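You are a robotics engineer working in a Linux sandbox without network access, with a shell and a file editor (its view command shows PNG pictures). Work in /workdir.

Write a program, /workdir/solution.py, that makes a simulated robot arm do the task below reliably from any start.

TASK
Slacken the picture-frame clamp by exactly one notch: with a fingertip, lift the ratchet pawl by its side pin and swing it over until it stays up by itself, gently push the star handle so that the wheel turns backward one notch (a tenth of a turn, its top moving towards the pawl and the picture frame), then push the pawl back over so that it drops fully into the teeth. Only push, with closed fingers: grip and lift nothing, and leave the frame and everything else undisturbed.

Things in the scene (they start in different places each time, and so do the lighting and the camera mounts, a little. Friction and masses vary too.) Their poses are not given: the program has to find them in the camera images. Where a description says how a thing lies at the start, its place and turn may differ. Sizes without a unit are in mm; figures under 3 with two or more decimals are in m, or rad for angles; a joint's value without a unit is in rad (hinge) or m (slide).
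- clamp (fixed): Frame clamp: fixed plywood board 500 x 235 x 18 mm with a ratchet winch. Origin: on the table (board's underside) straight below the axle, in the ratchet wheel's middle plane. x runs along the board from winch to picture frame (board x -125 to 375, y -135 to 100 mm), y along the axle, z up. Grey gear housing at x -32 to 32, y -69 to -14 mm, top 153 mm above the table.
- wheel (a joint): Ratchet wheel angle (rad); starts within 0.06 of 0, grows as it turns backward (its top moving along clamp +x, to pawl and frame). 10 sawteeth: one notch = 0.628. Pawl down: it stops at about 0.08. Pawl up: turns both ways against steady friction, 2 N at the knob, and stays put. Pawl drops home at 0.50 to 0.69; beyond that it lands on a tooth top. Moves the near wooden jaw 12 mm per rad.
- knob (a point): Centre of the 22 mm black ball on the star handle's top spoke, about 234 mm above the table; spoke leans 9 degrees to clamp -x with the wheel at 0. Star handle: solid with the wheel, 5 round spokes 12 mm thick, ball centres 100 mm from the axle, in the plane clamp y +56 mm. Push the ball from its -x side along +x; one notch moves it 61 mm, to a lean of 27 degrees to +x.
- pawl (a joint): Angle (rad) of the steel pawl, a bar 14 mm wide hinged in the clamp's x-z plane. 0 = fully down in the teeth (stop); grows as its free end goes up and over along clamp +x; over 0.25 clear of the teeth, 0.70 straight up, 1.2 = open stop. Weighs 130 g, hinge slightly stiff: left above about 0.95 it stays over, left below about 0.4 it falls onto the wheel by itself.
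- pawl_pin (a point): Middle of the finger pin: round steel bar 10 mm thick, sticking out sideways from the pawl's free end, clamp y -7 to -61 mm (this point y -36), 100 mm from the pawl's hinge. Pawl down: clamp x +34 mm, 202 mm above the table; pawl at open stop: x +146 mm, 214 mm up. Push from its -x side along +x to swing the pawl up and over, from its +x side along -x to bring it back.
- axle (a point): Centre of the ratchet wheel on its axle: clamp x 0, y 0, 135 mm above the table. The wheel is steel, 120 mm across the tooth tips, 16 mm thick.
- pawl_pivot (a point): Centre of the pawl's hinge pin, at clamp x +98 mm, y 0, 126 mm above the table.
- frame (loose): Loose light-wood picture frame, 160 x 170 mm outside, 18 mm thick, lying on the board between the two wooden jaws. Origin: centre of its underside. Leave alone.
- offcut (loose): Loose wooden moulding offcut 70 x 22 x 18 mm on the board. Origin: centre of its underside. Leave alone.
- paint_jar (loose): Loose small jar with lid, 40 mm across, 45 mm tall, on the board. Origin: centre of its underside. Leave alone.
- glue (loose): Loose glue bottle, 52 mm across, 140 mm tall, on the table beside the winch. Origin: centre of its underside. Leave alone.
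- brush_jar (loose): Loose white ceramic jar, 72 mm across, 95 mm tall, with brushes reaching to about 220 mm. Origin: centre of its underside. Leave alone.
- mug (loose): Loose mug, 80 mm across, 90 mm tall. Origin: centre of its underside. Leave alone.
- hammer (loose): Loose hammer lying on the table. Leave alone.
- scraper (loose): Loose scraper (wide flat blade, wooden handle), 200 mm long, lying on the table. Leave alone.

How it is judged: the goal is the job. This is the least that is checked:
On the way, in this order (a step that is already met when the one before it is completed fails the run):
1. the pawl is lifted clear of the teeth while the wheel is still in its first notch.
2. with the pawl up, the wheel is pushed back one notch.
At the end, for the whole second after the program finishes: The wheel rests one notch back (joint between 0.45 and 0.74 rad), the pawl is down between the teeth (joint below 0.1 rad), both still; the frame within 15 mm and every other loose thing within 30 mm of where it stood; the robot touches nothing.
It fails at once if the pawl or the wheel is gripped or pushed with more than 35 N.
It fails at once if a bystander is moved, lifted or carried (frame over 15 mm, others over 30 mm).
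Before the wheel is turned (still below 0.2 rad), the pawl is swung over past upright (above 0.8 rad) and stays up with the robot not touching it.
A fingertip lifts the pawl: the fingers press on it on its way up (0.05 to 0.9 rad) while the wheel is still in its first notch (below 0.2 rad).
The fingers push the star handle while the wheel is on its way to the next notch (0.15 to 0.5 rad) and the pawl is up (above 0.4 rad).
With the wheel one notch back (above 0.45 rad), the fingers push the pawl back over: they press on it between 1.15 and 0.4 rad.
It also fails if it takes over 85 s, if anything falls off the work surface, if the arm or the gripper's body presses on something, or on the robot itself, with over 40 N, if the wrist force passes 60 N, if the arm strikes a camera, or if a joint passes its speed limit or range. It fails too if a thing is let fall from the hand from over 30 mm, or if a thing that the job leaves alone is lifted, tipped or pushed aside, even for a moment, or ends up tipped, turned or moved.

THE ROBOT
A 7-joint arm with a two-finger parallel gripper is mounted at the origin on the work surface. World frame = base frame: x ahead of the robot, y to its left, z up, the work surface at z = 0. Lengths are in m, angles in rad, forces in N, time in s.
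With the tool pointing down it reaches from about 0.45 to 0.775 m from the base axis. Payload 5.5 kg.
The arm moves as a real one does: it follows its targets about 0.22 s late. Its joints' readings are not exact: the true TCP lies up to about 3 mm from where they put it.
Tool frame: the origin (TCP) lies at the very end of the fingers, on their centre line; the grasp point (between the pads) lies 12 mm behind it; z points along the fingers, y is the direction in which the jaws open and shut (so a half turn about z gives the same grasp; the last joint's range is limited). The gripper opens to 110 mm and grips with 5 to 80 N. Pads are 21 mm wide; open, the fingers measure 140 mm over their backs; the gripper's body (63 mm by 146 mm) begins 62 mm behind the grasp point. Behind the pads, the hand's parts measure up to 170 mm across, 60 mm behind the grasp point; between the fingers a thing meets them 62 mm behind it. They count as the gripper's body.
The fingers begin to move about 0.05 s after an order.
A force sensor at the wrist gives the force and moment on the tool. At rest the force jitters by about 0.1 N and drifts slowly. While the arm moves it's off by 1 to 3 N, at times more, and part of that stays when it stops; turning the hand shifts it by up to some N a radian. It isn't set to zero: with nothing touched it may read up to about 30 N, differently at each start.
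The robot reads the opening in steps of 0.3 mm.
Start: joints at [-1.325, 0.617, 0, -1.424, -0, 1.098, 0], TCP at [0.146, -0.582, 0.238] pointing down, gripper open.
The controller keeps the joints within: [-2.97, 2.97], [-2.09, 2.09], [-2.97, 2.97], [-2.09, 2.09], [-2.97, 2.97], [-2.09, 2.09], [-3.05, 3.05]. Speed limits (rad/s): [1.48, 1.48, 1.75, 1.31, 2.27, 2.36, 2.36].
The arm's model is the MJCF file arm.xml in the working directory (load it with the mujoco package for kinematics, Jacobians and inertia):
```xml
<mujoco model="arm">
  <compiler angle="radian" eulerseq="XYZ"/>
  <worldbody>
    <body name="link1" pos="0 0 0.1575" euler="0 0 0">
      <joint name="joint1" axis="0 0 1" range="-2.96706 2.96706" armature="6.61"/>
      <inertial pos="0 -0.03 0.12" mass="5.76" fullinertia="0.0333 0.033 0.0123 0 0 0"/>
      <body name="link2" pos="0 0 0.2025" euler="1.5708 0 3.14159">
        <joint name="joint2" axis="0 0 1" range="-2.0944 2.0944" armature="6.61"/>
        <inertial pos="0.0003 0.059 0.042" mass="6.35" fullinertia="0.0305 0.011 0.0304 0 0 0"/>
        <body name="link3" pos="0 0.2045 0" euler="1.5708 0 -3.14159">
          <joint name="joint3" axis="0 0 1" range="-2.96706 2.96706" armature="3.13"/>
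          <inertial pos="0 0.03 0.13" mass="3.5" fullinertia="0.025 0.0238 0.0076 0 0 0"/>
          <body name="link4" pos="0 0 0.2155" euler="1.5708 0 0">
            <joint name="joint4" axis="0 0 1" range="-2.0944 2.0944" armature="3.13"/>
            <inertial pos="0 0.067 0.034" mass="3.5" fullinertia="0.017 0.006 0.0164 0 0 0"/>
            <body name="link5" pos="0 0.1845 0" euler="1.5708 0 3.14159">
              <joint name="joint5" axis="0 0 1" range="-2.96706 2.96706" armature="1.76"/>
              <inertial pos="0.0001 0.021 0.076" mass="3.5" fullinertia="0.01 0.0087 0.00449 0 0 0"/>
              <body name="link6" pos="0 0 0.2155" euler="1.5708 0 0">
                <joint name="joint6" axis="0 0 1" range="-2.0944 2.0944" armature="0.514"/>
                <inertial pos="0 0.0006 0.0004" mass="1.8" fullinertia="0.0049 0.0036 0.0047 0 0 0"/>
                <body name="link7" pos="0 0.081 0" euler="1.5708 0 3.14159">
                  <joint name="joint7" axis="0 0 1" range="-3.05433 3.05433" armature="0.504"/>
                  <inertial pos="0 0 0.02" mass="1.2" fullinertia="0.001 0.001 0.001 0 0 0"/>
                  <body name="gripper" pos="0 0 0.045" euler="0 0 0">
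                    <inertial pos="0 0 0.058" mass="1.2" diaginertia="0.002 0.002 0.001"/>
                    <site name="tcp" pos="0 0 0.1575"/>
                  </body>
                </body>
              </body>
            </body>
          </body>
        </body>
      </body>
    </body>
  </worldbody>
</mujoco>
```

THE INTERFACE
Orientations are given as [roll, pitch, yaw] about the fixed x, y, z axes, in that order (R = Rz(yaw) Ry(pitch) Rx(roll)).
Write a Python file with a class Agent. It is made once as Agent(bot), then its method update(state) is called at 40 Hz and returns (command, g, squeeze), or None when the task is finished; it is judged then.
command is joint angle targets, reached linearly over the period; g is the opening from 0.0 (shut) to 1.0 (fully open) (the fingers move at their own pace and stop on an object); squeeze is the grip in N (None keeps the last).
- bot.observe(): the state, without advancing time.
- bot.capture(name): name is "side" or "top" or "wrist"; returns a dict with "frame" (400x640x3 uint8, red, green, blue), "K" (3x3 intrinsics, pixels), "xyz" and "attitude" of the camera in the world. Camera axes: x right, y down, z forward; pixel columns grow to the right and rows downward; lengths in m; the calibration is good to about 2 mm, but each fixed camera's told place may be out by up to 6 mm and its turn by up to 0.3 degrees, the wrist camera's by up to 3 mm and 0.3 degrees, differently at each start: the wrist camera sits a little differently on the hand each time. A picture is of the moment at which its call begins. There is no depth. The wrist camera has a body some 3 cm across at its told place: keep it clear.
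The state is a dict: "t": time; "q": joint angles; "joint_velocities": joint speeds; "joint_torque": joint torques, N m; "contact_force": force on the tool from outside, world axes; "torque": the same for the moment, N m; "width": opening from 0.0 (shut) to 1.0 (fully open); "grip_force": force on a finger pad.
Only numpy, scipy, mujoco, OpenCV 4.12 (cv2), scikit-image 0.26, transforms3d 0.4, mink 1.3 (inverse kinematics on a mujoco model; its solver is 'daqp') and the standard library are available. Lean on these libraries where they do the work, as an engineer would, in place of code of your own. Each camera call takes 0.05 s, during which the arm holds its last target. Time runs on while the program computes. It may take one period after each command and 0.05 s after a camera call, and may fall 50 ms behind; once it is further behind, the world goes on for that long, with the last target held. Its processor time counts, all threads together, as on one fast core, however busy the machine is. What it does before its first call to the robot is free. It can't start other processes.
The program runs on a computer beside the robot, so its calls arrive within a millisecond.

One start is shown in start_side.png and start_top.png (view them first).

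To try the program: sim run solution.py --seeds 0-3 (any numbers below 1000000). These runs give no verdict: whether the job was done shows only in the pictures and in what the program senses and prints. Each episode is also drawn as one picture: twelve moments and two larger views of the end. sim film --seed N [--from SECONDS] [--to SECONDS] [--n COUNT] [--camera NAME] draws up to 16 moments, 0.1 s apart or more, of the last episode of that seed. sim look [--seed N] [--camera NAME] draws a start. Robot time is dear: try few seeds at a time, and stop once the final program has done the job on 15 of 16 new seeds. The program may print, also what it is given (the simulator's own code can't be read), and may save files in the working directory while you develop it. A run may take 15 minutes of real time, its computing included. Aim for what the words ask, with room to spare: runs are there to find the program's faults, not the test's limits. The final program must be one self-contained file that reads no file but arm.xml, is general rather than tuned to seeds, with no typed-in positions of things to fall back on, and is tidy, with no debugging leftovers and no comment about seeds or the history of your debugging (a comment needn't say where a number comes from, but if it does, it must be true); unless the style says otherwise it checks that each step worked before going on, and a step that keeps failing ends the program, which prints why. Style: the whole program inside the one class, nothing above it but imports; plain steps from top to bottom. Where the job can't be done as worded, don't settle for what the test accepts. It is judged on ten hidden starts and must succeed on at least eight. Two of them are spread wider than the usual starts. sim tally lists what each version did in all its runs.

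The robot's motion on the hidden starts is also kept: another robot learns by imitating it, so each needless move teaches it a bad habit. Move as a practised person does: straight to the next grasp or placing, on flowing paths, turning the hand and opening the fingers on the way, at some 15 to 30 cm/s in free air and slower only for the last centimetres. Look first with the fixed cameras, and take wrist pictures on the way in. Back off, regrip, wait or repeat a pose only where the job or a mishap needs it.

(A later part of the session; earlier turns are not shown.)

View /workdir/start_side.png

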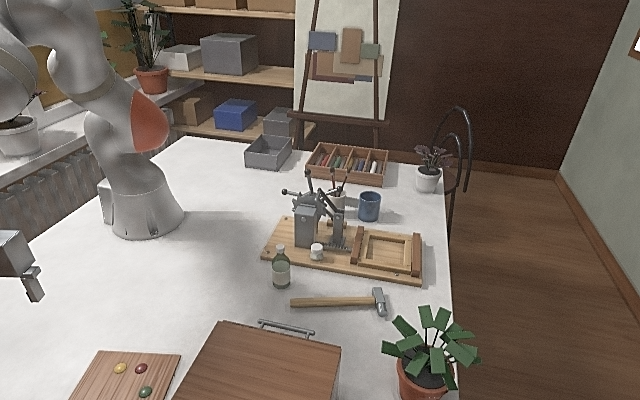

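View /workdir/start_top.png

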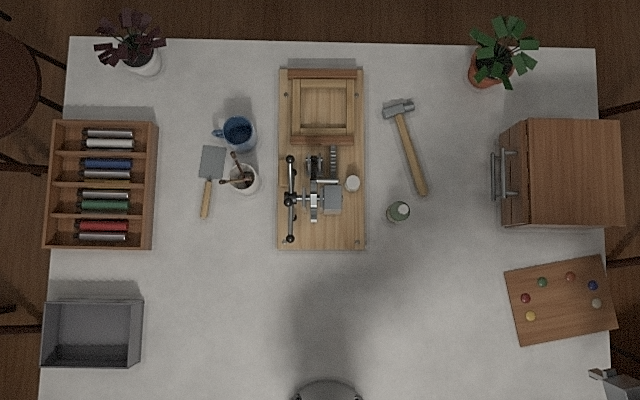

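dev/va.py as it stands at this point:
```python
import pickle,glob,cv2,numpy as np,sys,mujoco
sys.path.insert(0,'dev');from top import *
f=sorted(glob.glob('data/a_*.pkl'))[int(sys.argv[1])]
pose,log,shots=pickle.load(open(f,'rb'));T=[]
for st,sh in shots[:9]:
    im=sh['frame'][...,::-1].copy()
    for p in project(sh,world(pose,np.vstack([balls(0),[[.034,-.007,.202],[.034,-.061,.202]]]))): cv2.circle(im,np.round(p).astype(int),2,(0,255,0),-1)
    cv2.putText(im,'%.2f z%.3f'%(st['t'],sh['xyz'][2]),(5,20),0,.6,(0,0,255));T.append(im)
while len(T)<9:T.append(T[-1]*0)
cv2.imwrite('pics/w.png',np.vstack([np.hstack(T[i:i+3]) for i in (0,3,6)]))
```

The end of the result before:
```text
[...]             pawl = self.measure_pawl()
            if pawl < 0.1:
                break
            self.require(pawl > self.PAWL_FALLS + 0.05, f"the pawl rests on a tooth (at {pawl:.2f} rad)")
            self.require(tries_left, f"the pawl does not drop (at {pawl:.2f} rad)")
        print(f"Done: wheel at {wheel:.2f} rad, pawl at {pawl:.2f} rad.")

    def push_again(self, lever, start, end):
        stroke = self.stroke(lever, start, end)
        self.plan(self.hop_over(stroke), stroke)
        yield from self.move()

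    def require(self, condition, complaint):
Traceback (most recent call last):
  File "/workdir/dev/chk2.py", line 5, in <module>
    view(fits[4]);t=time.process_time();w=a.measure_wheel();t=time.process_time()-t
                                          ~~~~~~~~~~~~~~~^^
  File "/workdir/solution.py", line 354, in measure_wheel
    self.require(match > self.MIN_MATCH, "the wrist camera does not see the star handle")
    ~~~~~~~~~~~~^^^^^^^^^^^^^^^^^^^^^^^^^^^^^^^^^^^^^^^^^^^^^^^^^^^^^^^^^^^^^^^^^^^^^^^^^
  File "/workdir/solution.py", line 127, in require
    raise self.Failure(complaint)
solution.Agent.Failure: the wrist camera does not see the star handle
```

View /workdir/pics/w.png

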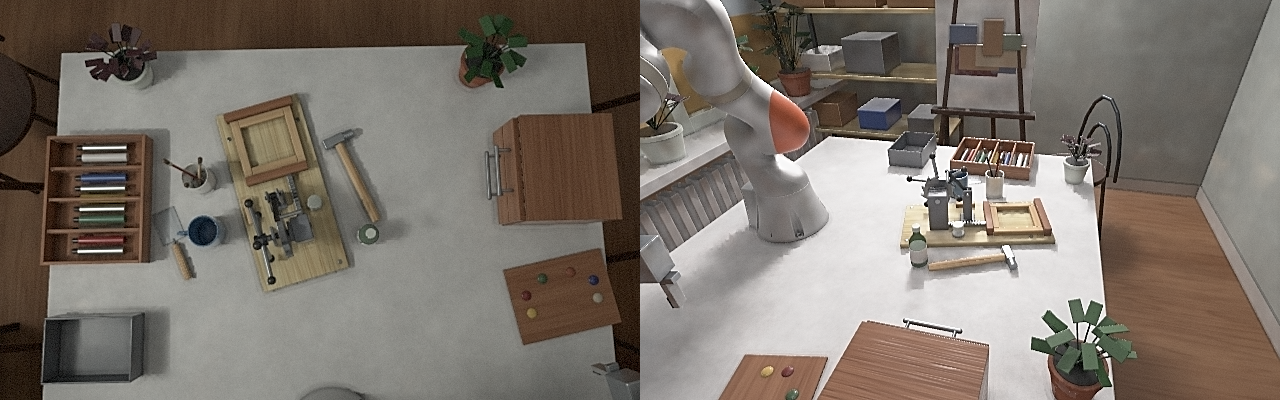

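```bash
cd /workdir; sim run solution.py --seeds 1000-1007 | grep -v printed | sed 's/(forces.*limit)//'
```

```text
seed 1000: ran (14.67 s, 0.05 s of it while the program computed)
  peaks : {'wrist_N': 3.81, 'joint_speed': 0.55}
    Done: wheel at 0.59 rad, pawl at 0.01 rad.
seed 1001: ran (14.65 s, 0.05 s of it while the program computed)
  peaks : {'wrist_N': 5.28, 'joint_speed': 0.66}
    Done: wheel at 0.59 rad, pawl at 0.02 rad.
seed 1002: ran (15.07 s)
  peaks : {'wrist_N': 3.85, 'joint_speed': 0.78}
    Done: wheel at 0.62 rad, pawl at 0.00 rad.
seed 1003: ran (14.95 s)
  peaks : {'wrist_N': 4.57, 'joint_speed': 0.54}
    Done: wheel at 0.59 rad, pawl at 0.01 rad.
seed 1004: ran (14.85 s)
  peaks : {'wrist_N': 4.15, 'joint_speed': 0.68}
    Done: wheel at 0.59 rad, pawl at 0.02 rad.
seed 1005: ran (15.05 s)
  peaks : {'wrist_N': 4.26, 'joint_speed': 0.62}
    Done: wheel at 0.60 rad, pawl at 0.03 rad.
seed 1006: ran (15.23 s, 0.06 s of it while the program computed)
  peaks : {'wrist_N': 5.43, 'joint_speed': 0.52}
    Done: wheel at 0.60 rad, pawl at -0.02 rad.
seed 1007: ran (15.3 s, 0.1 s of it while the program computed)
  peaks : {'wrist_N': 3.69, 'joint_speed': 0.52}
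    Done: wheel at 0.58 rad, pawl at -0.02 rad.
seed 1000 drawn, picture: /workdir/pics/film_38_1000.png
seed 1001 drawn, picture: /workdir/pics/film_38_1001.png
seed 1002 drawn, picture: /workdir/pics/film_38_1002.png
seed 1003 drawn, picture: /workdir/pics/film_38_1003.png
seed 1004 drawn, picture: /workdir/pics/film_38_1004.png
seed 1005 drawn, picture: /workdir/pics/film_38_1005.png
seed 1006 drawn, picture: /workdir/pics/film_38_1006.png
seed 1007 drawn, picture: /workdir/pics/film_38_1007.png
8 run
```

```bash
cd /workdir; sim run solution.py --seeds 1008-1015 | grep -v -e printed -e drawn | sed 's/(forces.*limit)//'; python - <<'E'
import cv2,glob,numpy as np
fs=sorted(glob.glob('/workdir/pics/film_*_10??.png'),key=lambda f:f[-8:])
for k in (0,1):
    T=[cv2.imread(f)[675:] for f in fs[8*k:8*k+8]]
    cv2.imwrite('/workdir/pics/end%d.png'%k,np.vstack([np.hstack(T[i:i+2]) for i in range(0,8,2)]))
E
sim film --seed 1002 --from 3.2 --to 13.8 --n 16 --camera wrist; sim tally
```

View /workdir/pics/end0.png

View /workdir/pics/end1.png

```text
seed 1008: ran (15.43 s, 0.31 s of it while the program computed)
  peaks : {'wrist_N': 4.81, 'joint_speed': 0.74}
    Done: wheel at 0.59 rad, pawl at 0.02 rad.
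seed 1009: ran (15.38 s, 0.36 s of it while the program computed)
  peaks : {'wrist_N': 3.63, 'joint_speed': 0.76}
    Done: wheel at 0.60 rad, pawl at 0.01 rad.
seed 1010: ran (15.69 s, 0.29 s of it while the program computed)
  peaks : {'wrist_N': 3.43, 'joint_speed': 0.73}
    Done: wheel at 0.60 rad, pawl at 0.01 rad.
seed 1011: ran (15.15 s, 0.23 s of it while the program computed)
  peaks : {'wrist_N': 3.64, 'joint_speed': 0.45}
    Done: wheel at 0.58 rad, pawl at 0.02 rad.
seed 1012: ran (15.22 s)
  peaks : {'wrist_N': 3.58, 'joint_speed': 0.7}
    Stopped: the pawl rests on a tooth (at 0.10 rad)
seed 1013: ran (15.12 s, 0.07 s of it while the program computed)
  peaks : {'wrist_N': 3.91, 'joint_speed': 0.78}
    Done: wheel at 0.60 rad, pawl at 0.02 rad.
seed 1014: ran (14.92 s, 0.07 s of it while the program computed)
  peaks : {'wrist_N': 4.9, 'joint_speed': 0.74}
    Done: wheel at 0.61 rad, pawl at 0.01 rad.
seed 1015: ran (14.64 s, 0.09 s of it while the program computed)
  peaks : {'wrist_N': 4.45, 'joint_speed': 0.51}
    Done: wheel at 0.60 rad, pawl at -0.03 rad.
8 run
picture: /workdir/pics/part_0_1002.png
version 1, dev/grab.py: 16 runs, on seeds 0-15; peak wrist force 0 N, highest fall 0 mm, largest shift of a thing to be left alone 0 mm
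version 2, dev/approach.py: 2 runs, on seeds 0-1; peak wrist force 4 N, highest fall 0 mm, largest shift of a thing to be left alone 0 mm
version 3, dev/logged.py: 2 runs, on seeds 0-1; peak wrist force 6 N, highest fall 0 mm, largest shift of a thing to be left alone 0 mm
version 4, dev/logged.py: 4 runs, on seeds 0,11,13-14; peak wrist force 5 N, highest fall 0 mm, largest shift of a thing to be left alone 0 mm
version 5, dev/faulty.py: 2 runs, on seeds 3,5; peak wrist force 15 N, highest fall 0 mm, largest shift of a thing to be left alone 0 mm
version 6, dev/faulty.py: 1 runs, on seeds 5; peak wrist force 4 N, highest fall 0 mm, largest shift of a thing to be left alone 0 mm
version 7, dev/logged.py: 3 runs, on seeds 8,11,15; peak wrist force 4 N, highest fall 0 mm, largest shift of a thing to be left alone 0 mm
version 8, solution.py as it stands: 16 runs, on seeds 1000-1015; peak wrist force 5 N, highest fall 0 mm, largest shift of a thing to be left alone 3 mm
```

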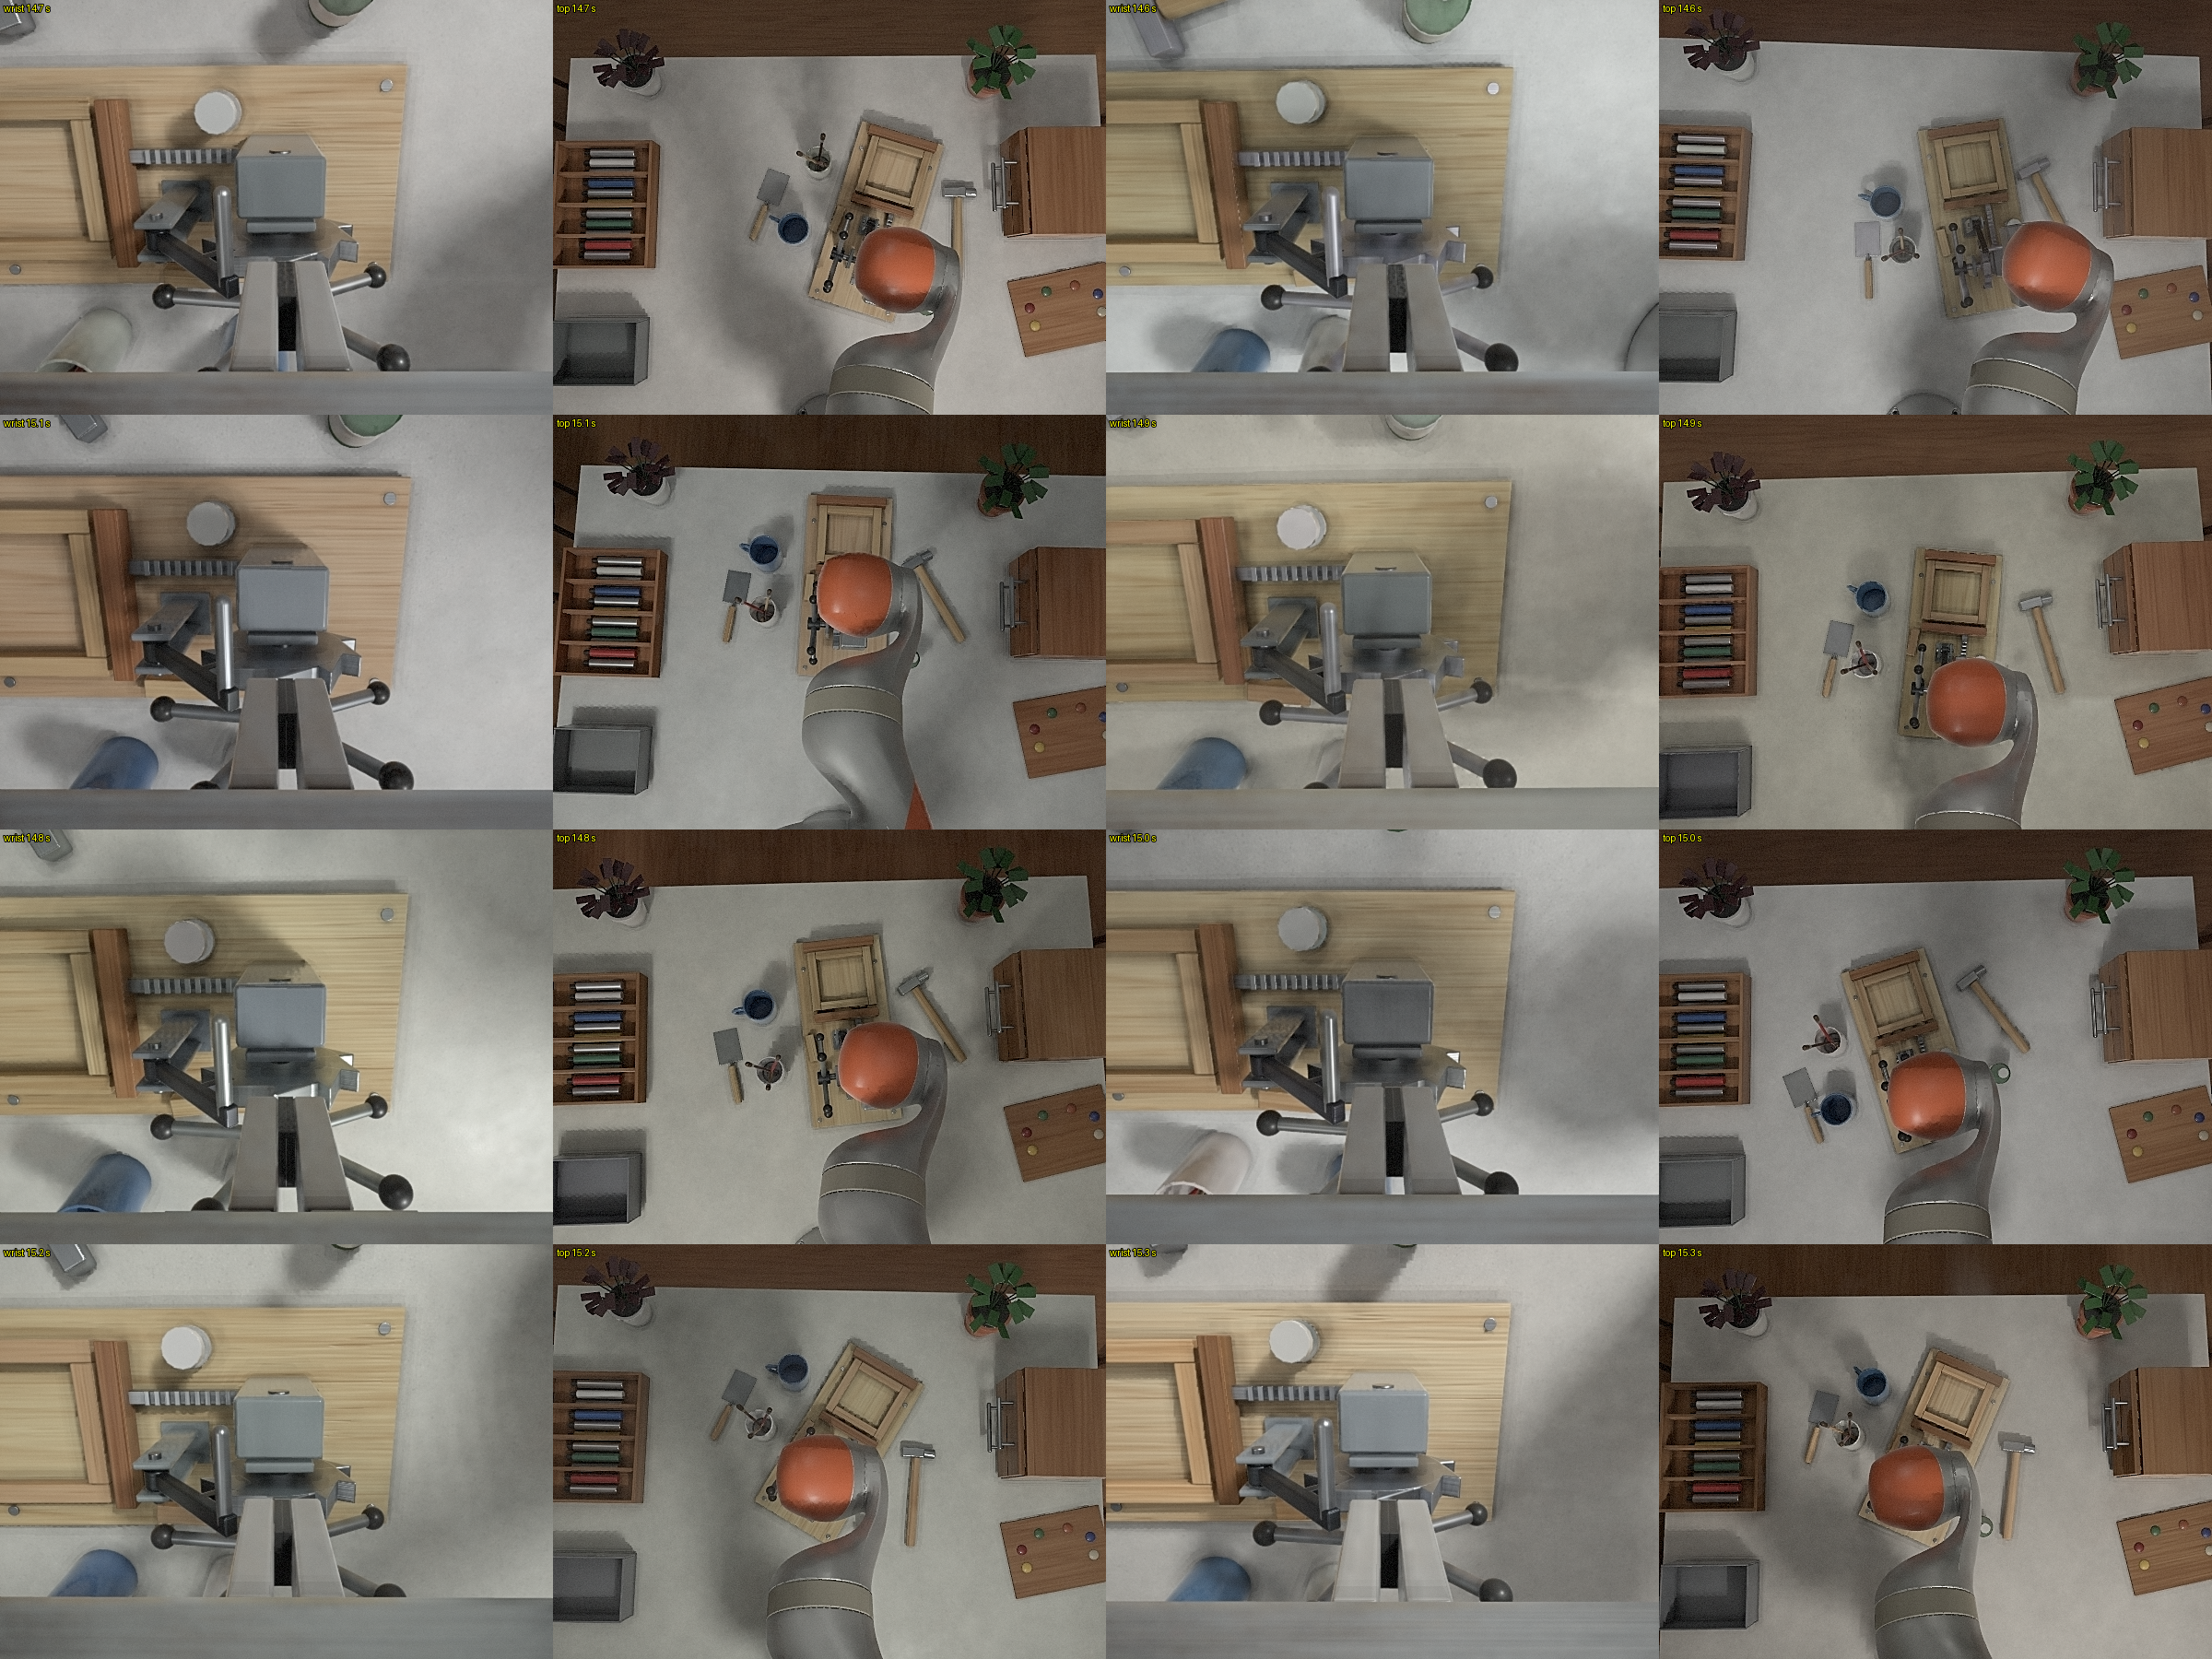

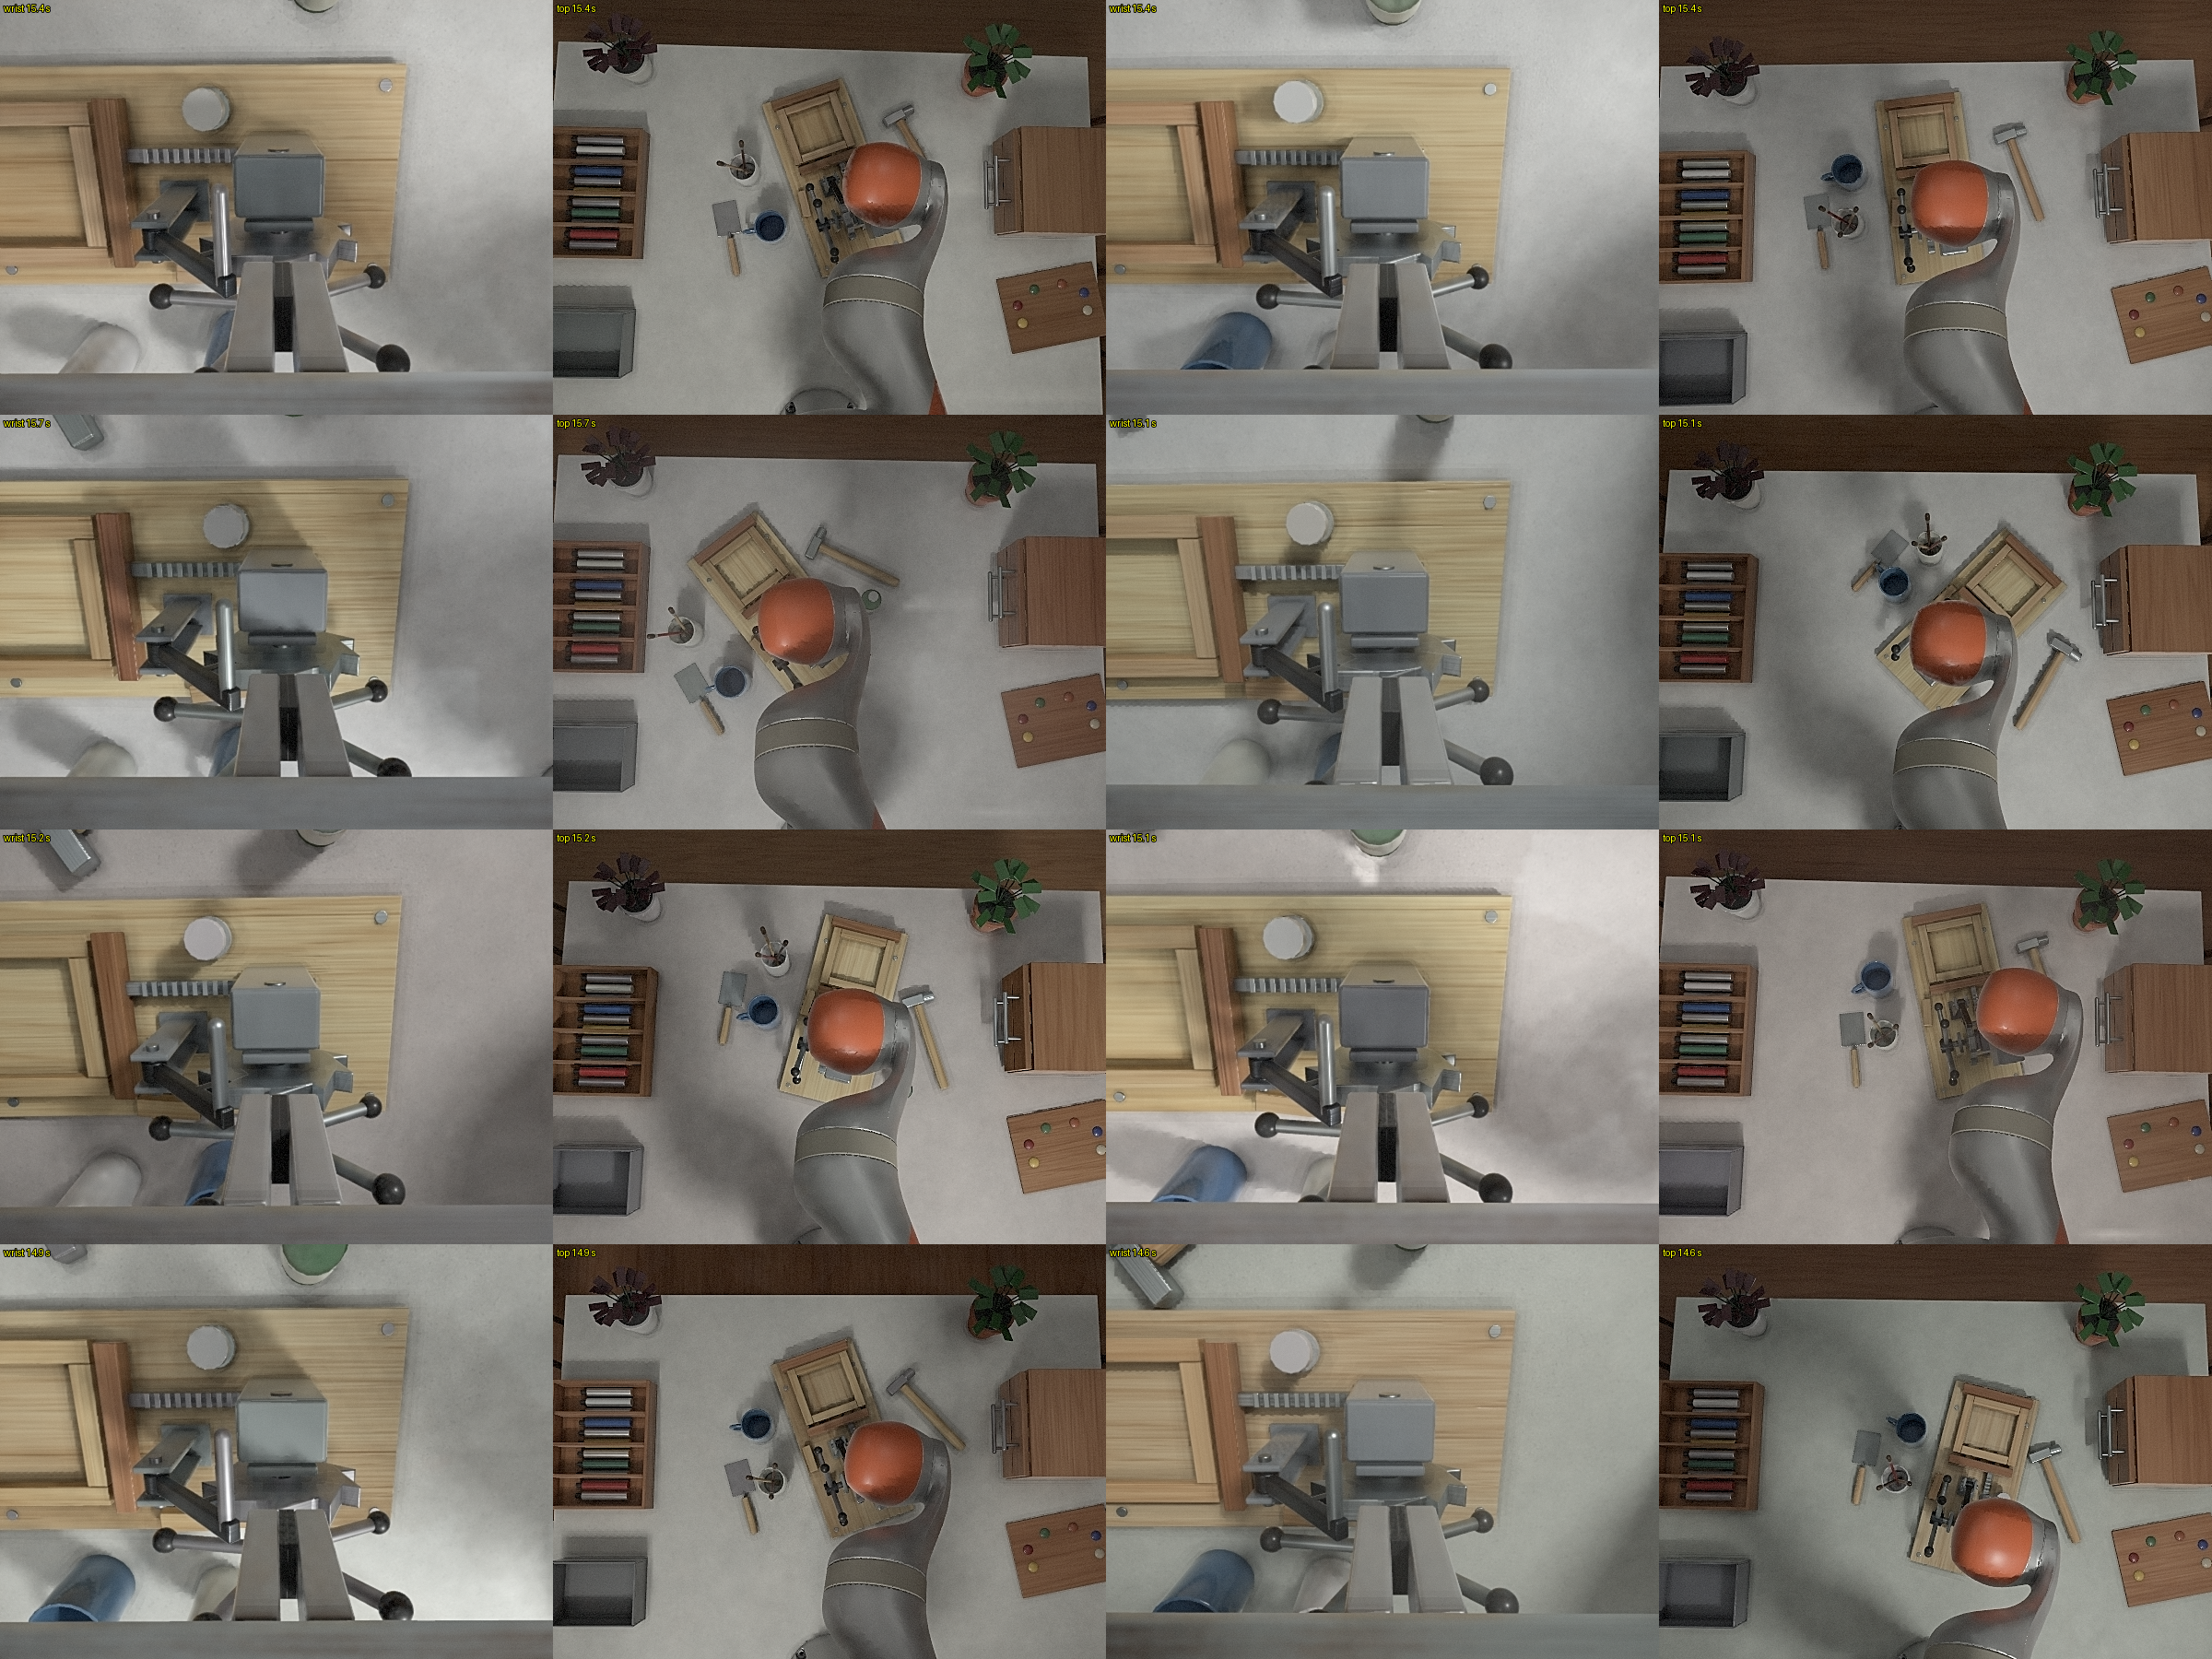

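```bash
cd /workdir; for s in $(seq 1000 1015); do sim film --seed $s --from 0 --to 14.5 --n 2 --camera top; done | tail -3; python -c "
import cv2,glob
for f in sorted(glob.glob('pics/part_*'))[:4]: print(f,cv2.imread(f).shape)"
```

View /workdir/pics/part_0_1002.png

```text
picture: /workdir/pics/part_14_1013.png
picture: /workdir/pics/part_15_1014.png
picture: /workdir/pics/part_16_1015.png
pics/part_0_1002.png (900, 1200, 3)
pics/part_10_1009.png (450, 1200, 3)
pics/part_11_1010.png (450, 1200, 3)
pics/part_12_1011.png (450, 1200, 3)
```

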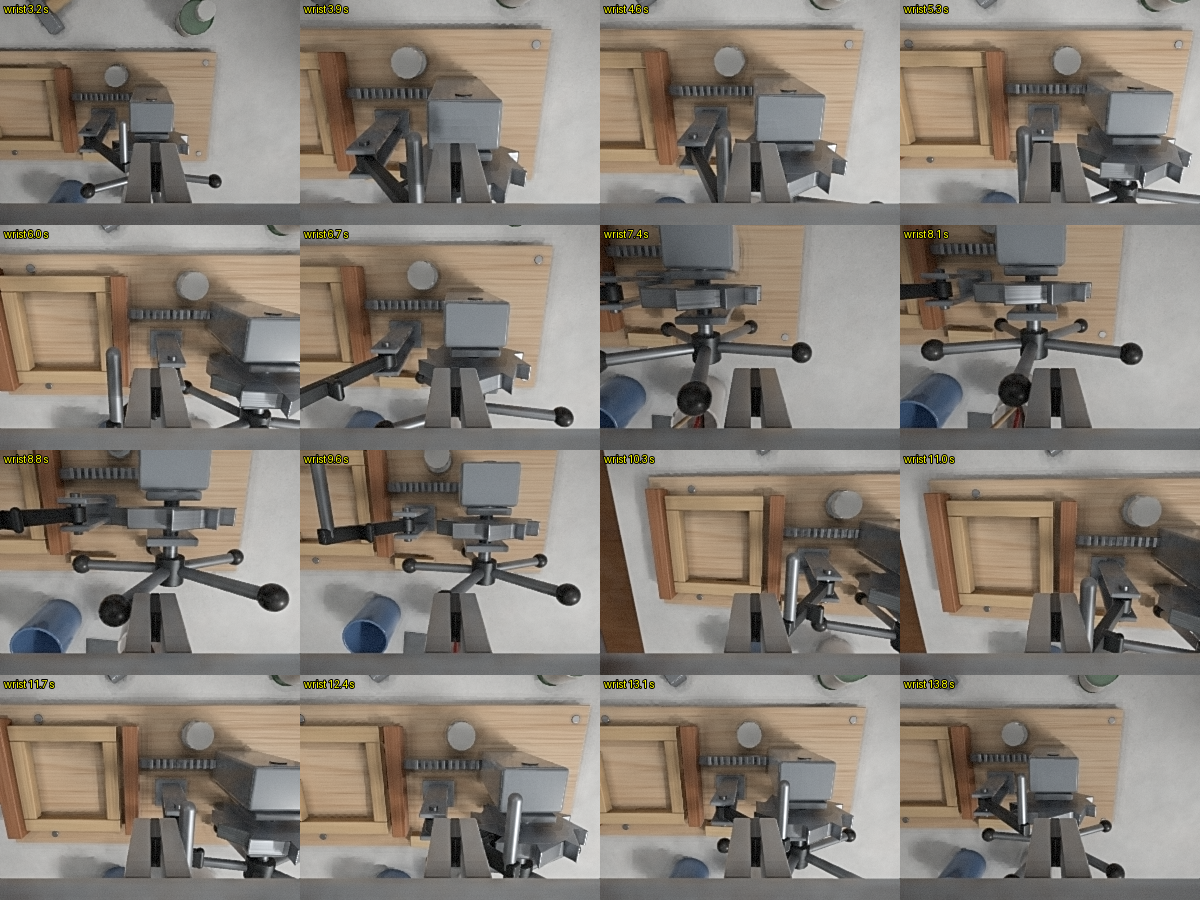

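```bash
cd /workdir; python - <<'E'
import cv2,glob,numpy as np
fs=sorted([f for f in glob.glob('pics/part_*') if 'part_0_' not in f],key=lambda f:f[-8:]);T=[]
for f in fs:
    im=cv2.GaussianBlur(cv2.imread(f).astype(np.float32),(0,0),.8);a,b=np.log(im[:,:600]+10),np.log(im[:,600:]+10)
    d=a-b;d-=cv2.medianBlur(d,5)*0+cv2.GaussianBlur(d,(0,0),6)
    o=np.clip(.35*im[:,600:]+np.abs(d).max(2,keepdims=True)*[0,500,900],0,255).astype(np.uint8)[40:400,110:510].copy()
    cv2.putText(o,f[-8:-4],(5,20),0,.6,(255,255,255));T.append(o)
cv2.imwrite('pics/w.png',np.vstack([np.hstack(T[i:i+4]) for i in range(0,16,4)]))
E
```

View /workdir/pics/w.png

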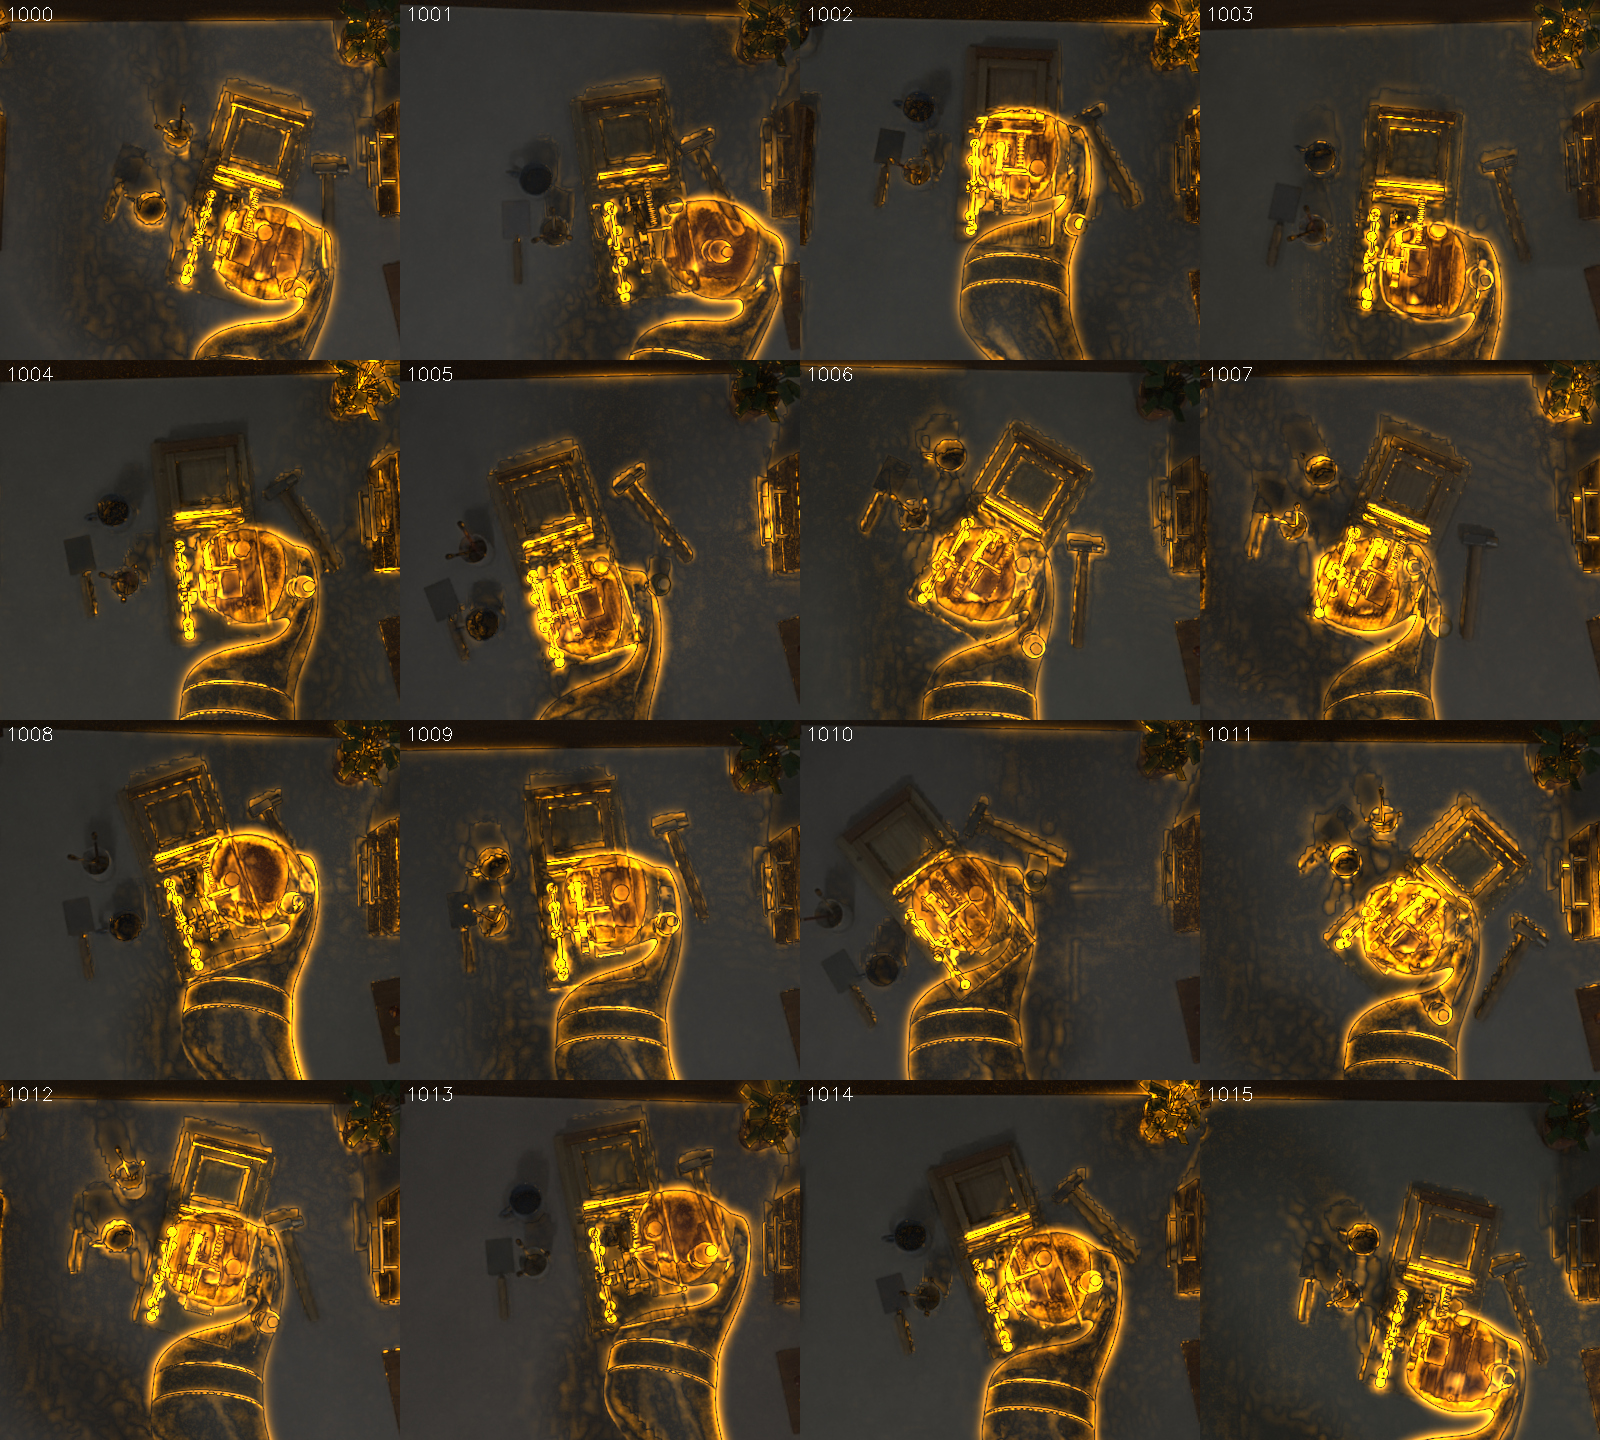

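```bash
cd /workdir; rm pics/part_*; python - <<'E'
import subprocess,cv2,numpy as np
dur=[14.67,14.65,15.07,14.95,14.85,15.05,15.23,15.3,15.43,15.38,15.69,15.15,15.22,15.12,14.92,14.64];T=[]
for k,d in enumerate(dur):
    o=subprocess.run(f'sim film --seed {1000+k} --from {d-9.25:.2f} --to {d-2.95:.2f} --n 2 --camera wrist',shell=True,capture_output=True,text=True).stdout
    o2=subprocess.run(f'sim film --seed {1000+k} --from {d-7.0:.2f} --to {d-5.9:.2f} --n 2 --camera wrist',shell=True,capture_output=True,text=True).stdout
    im=cv2.imread(o2.split()[-1]);t=np.hstack([im[130:330,0:300],im[130:330,600:900]]);cv2.putText(t,str(1000+k),(5,20),0,.6,(0,0,255),2);T.append(t)
T+=[T[0]*0]*2
cv2.imwrite('pics/w.png',np.vstack([np.hstack(T[i:i+3]) for i in range(0,18,3)]))
E
```

View /workdir/pics/w.png

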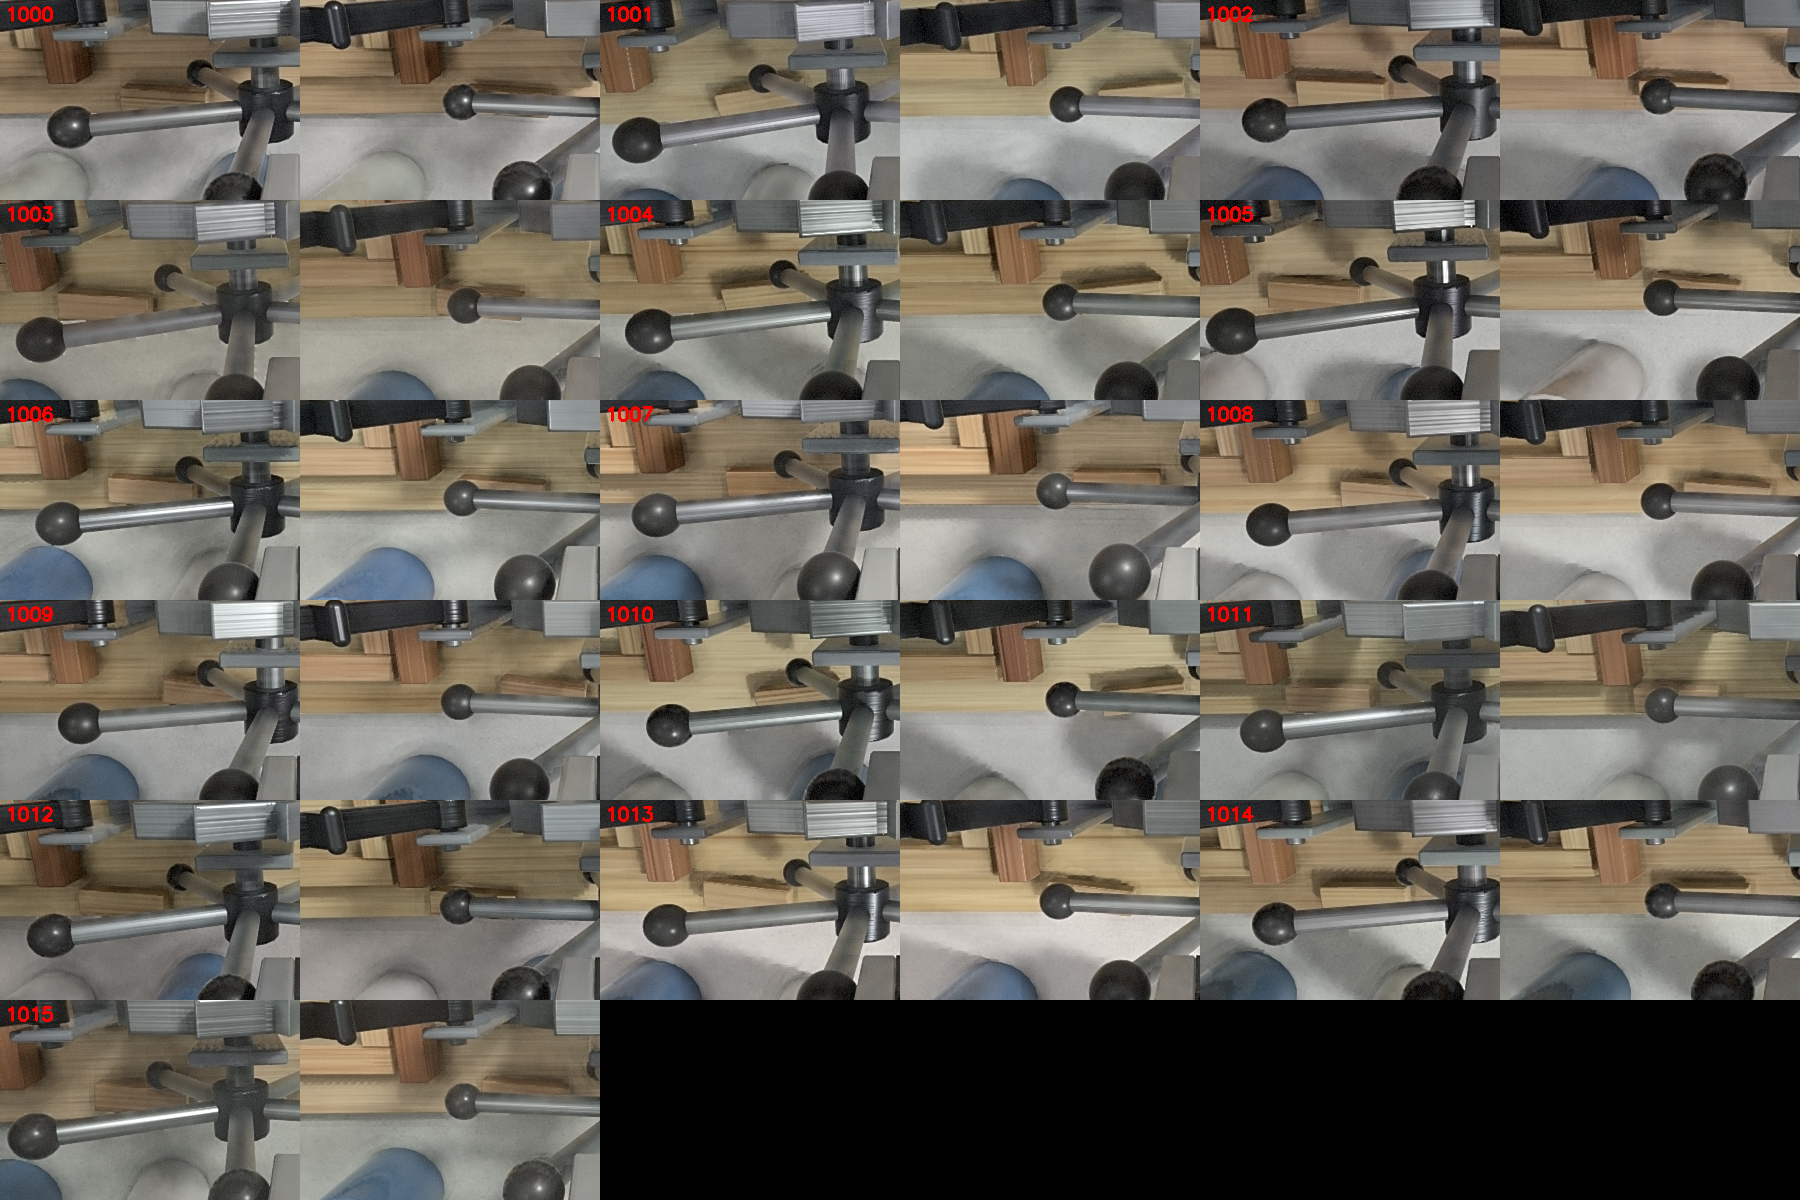

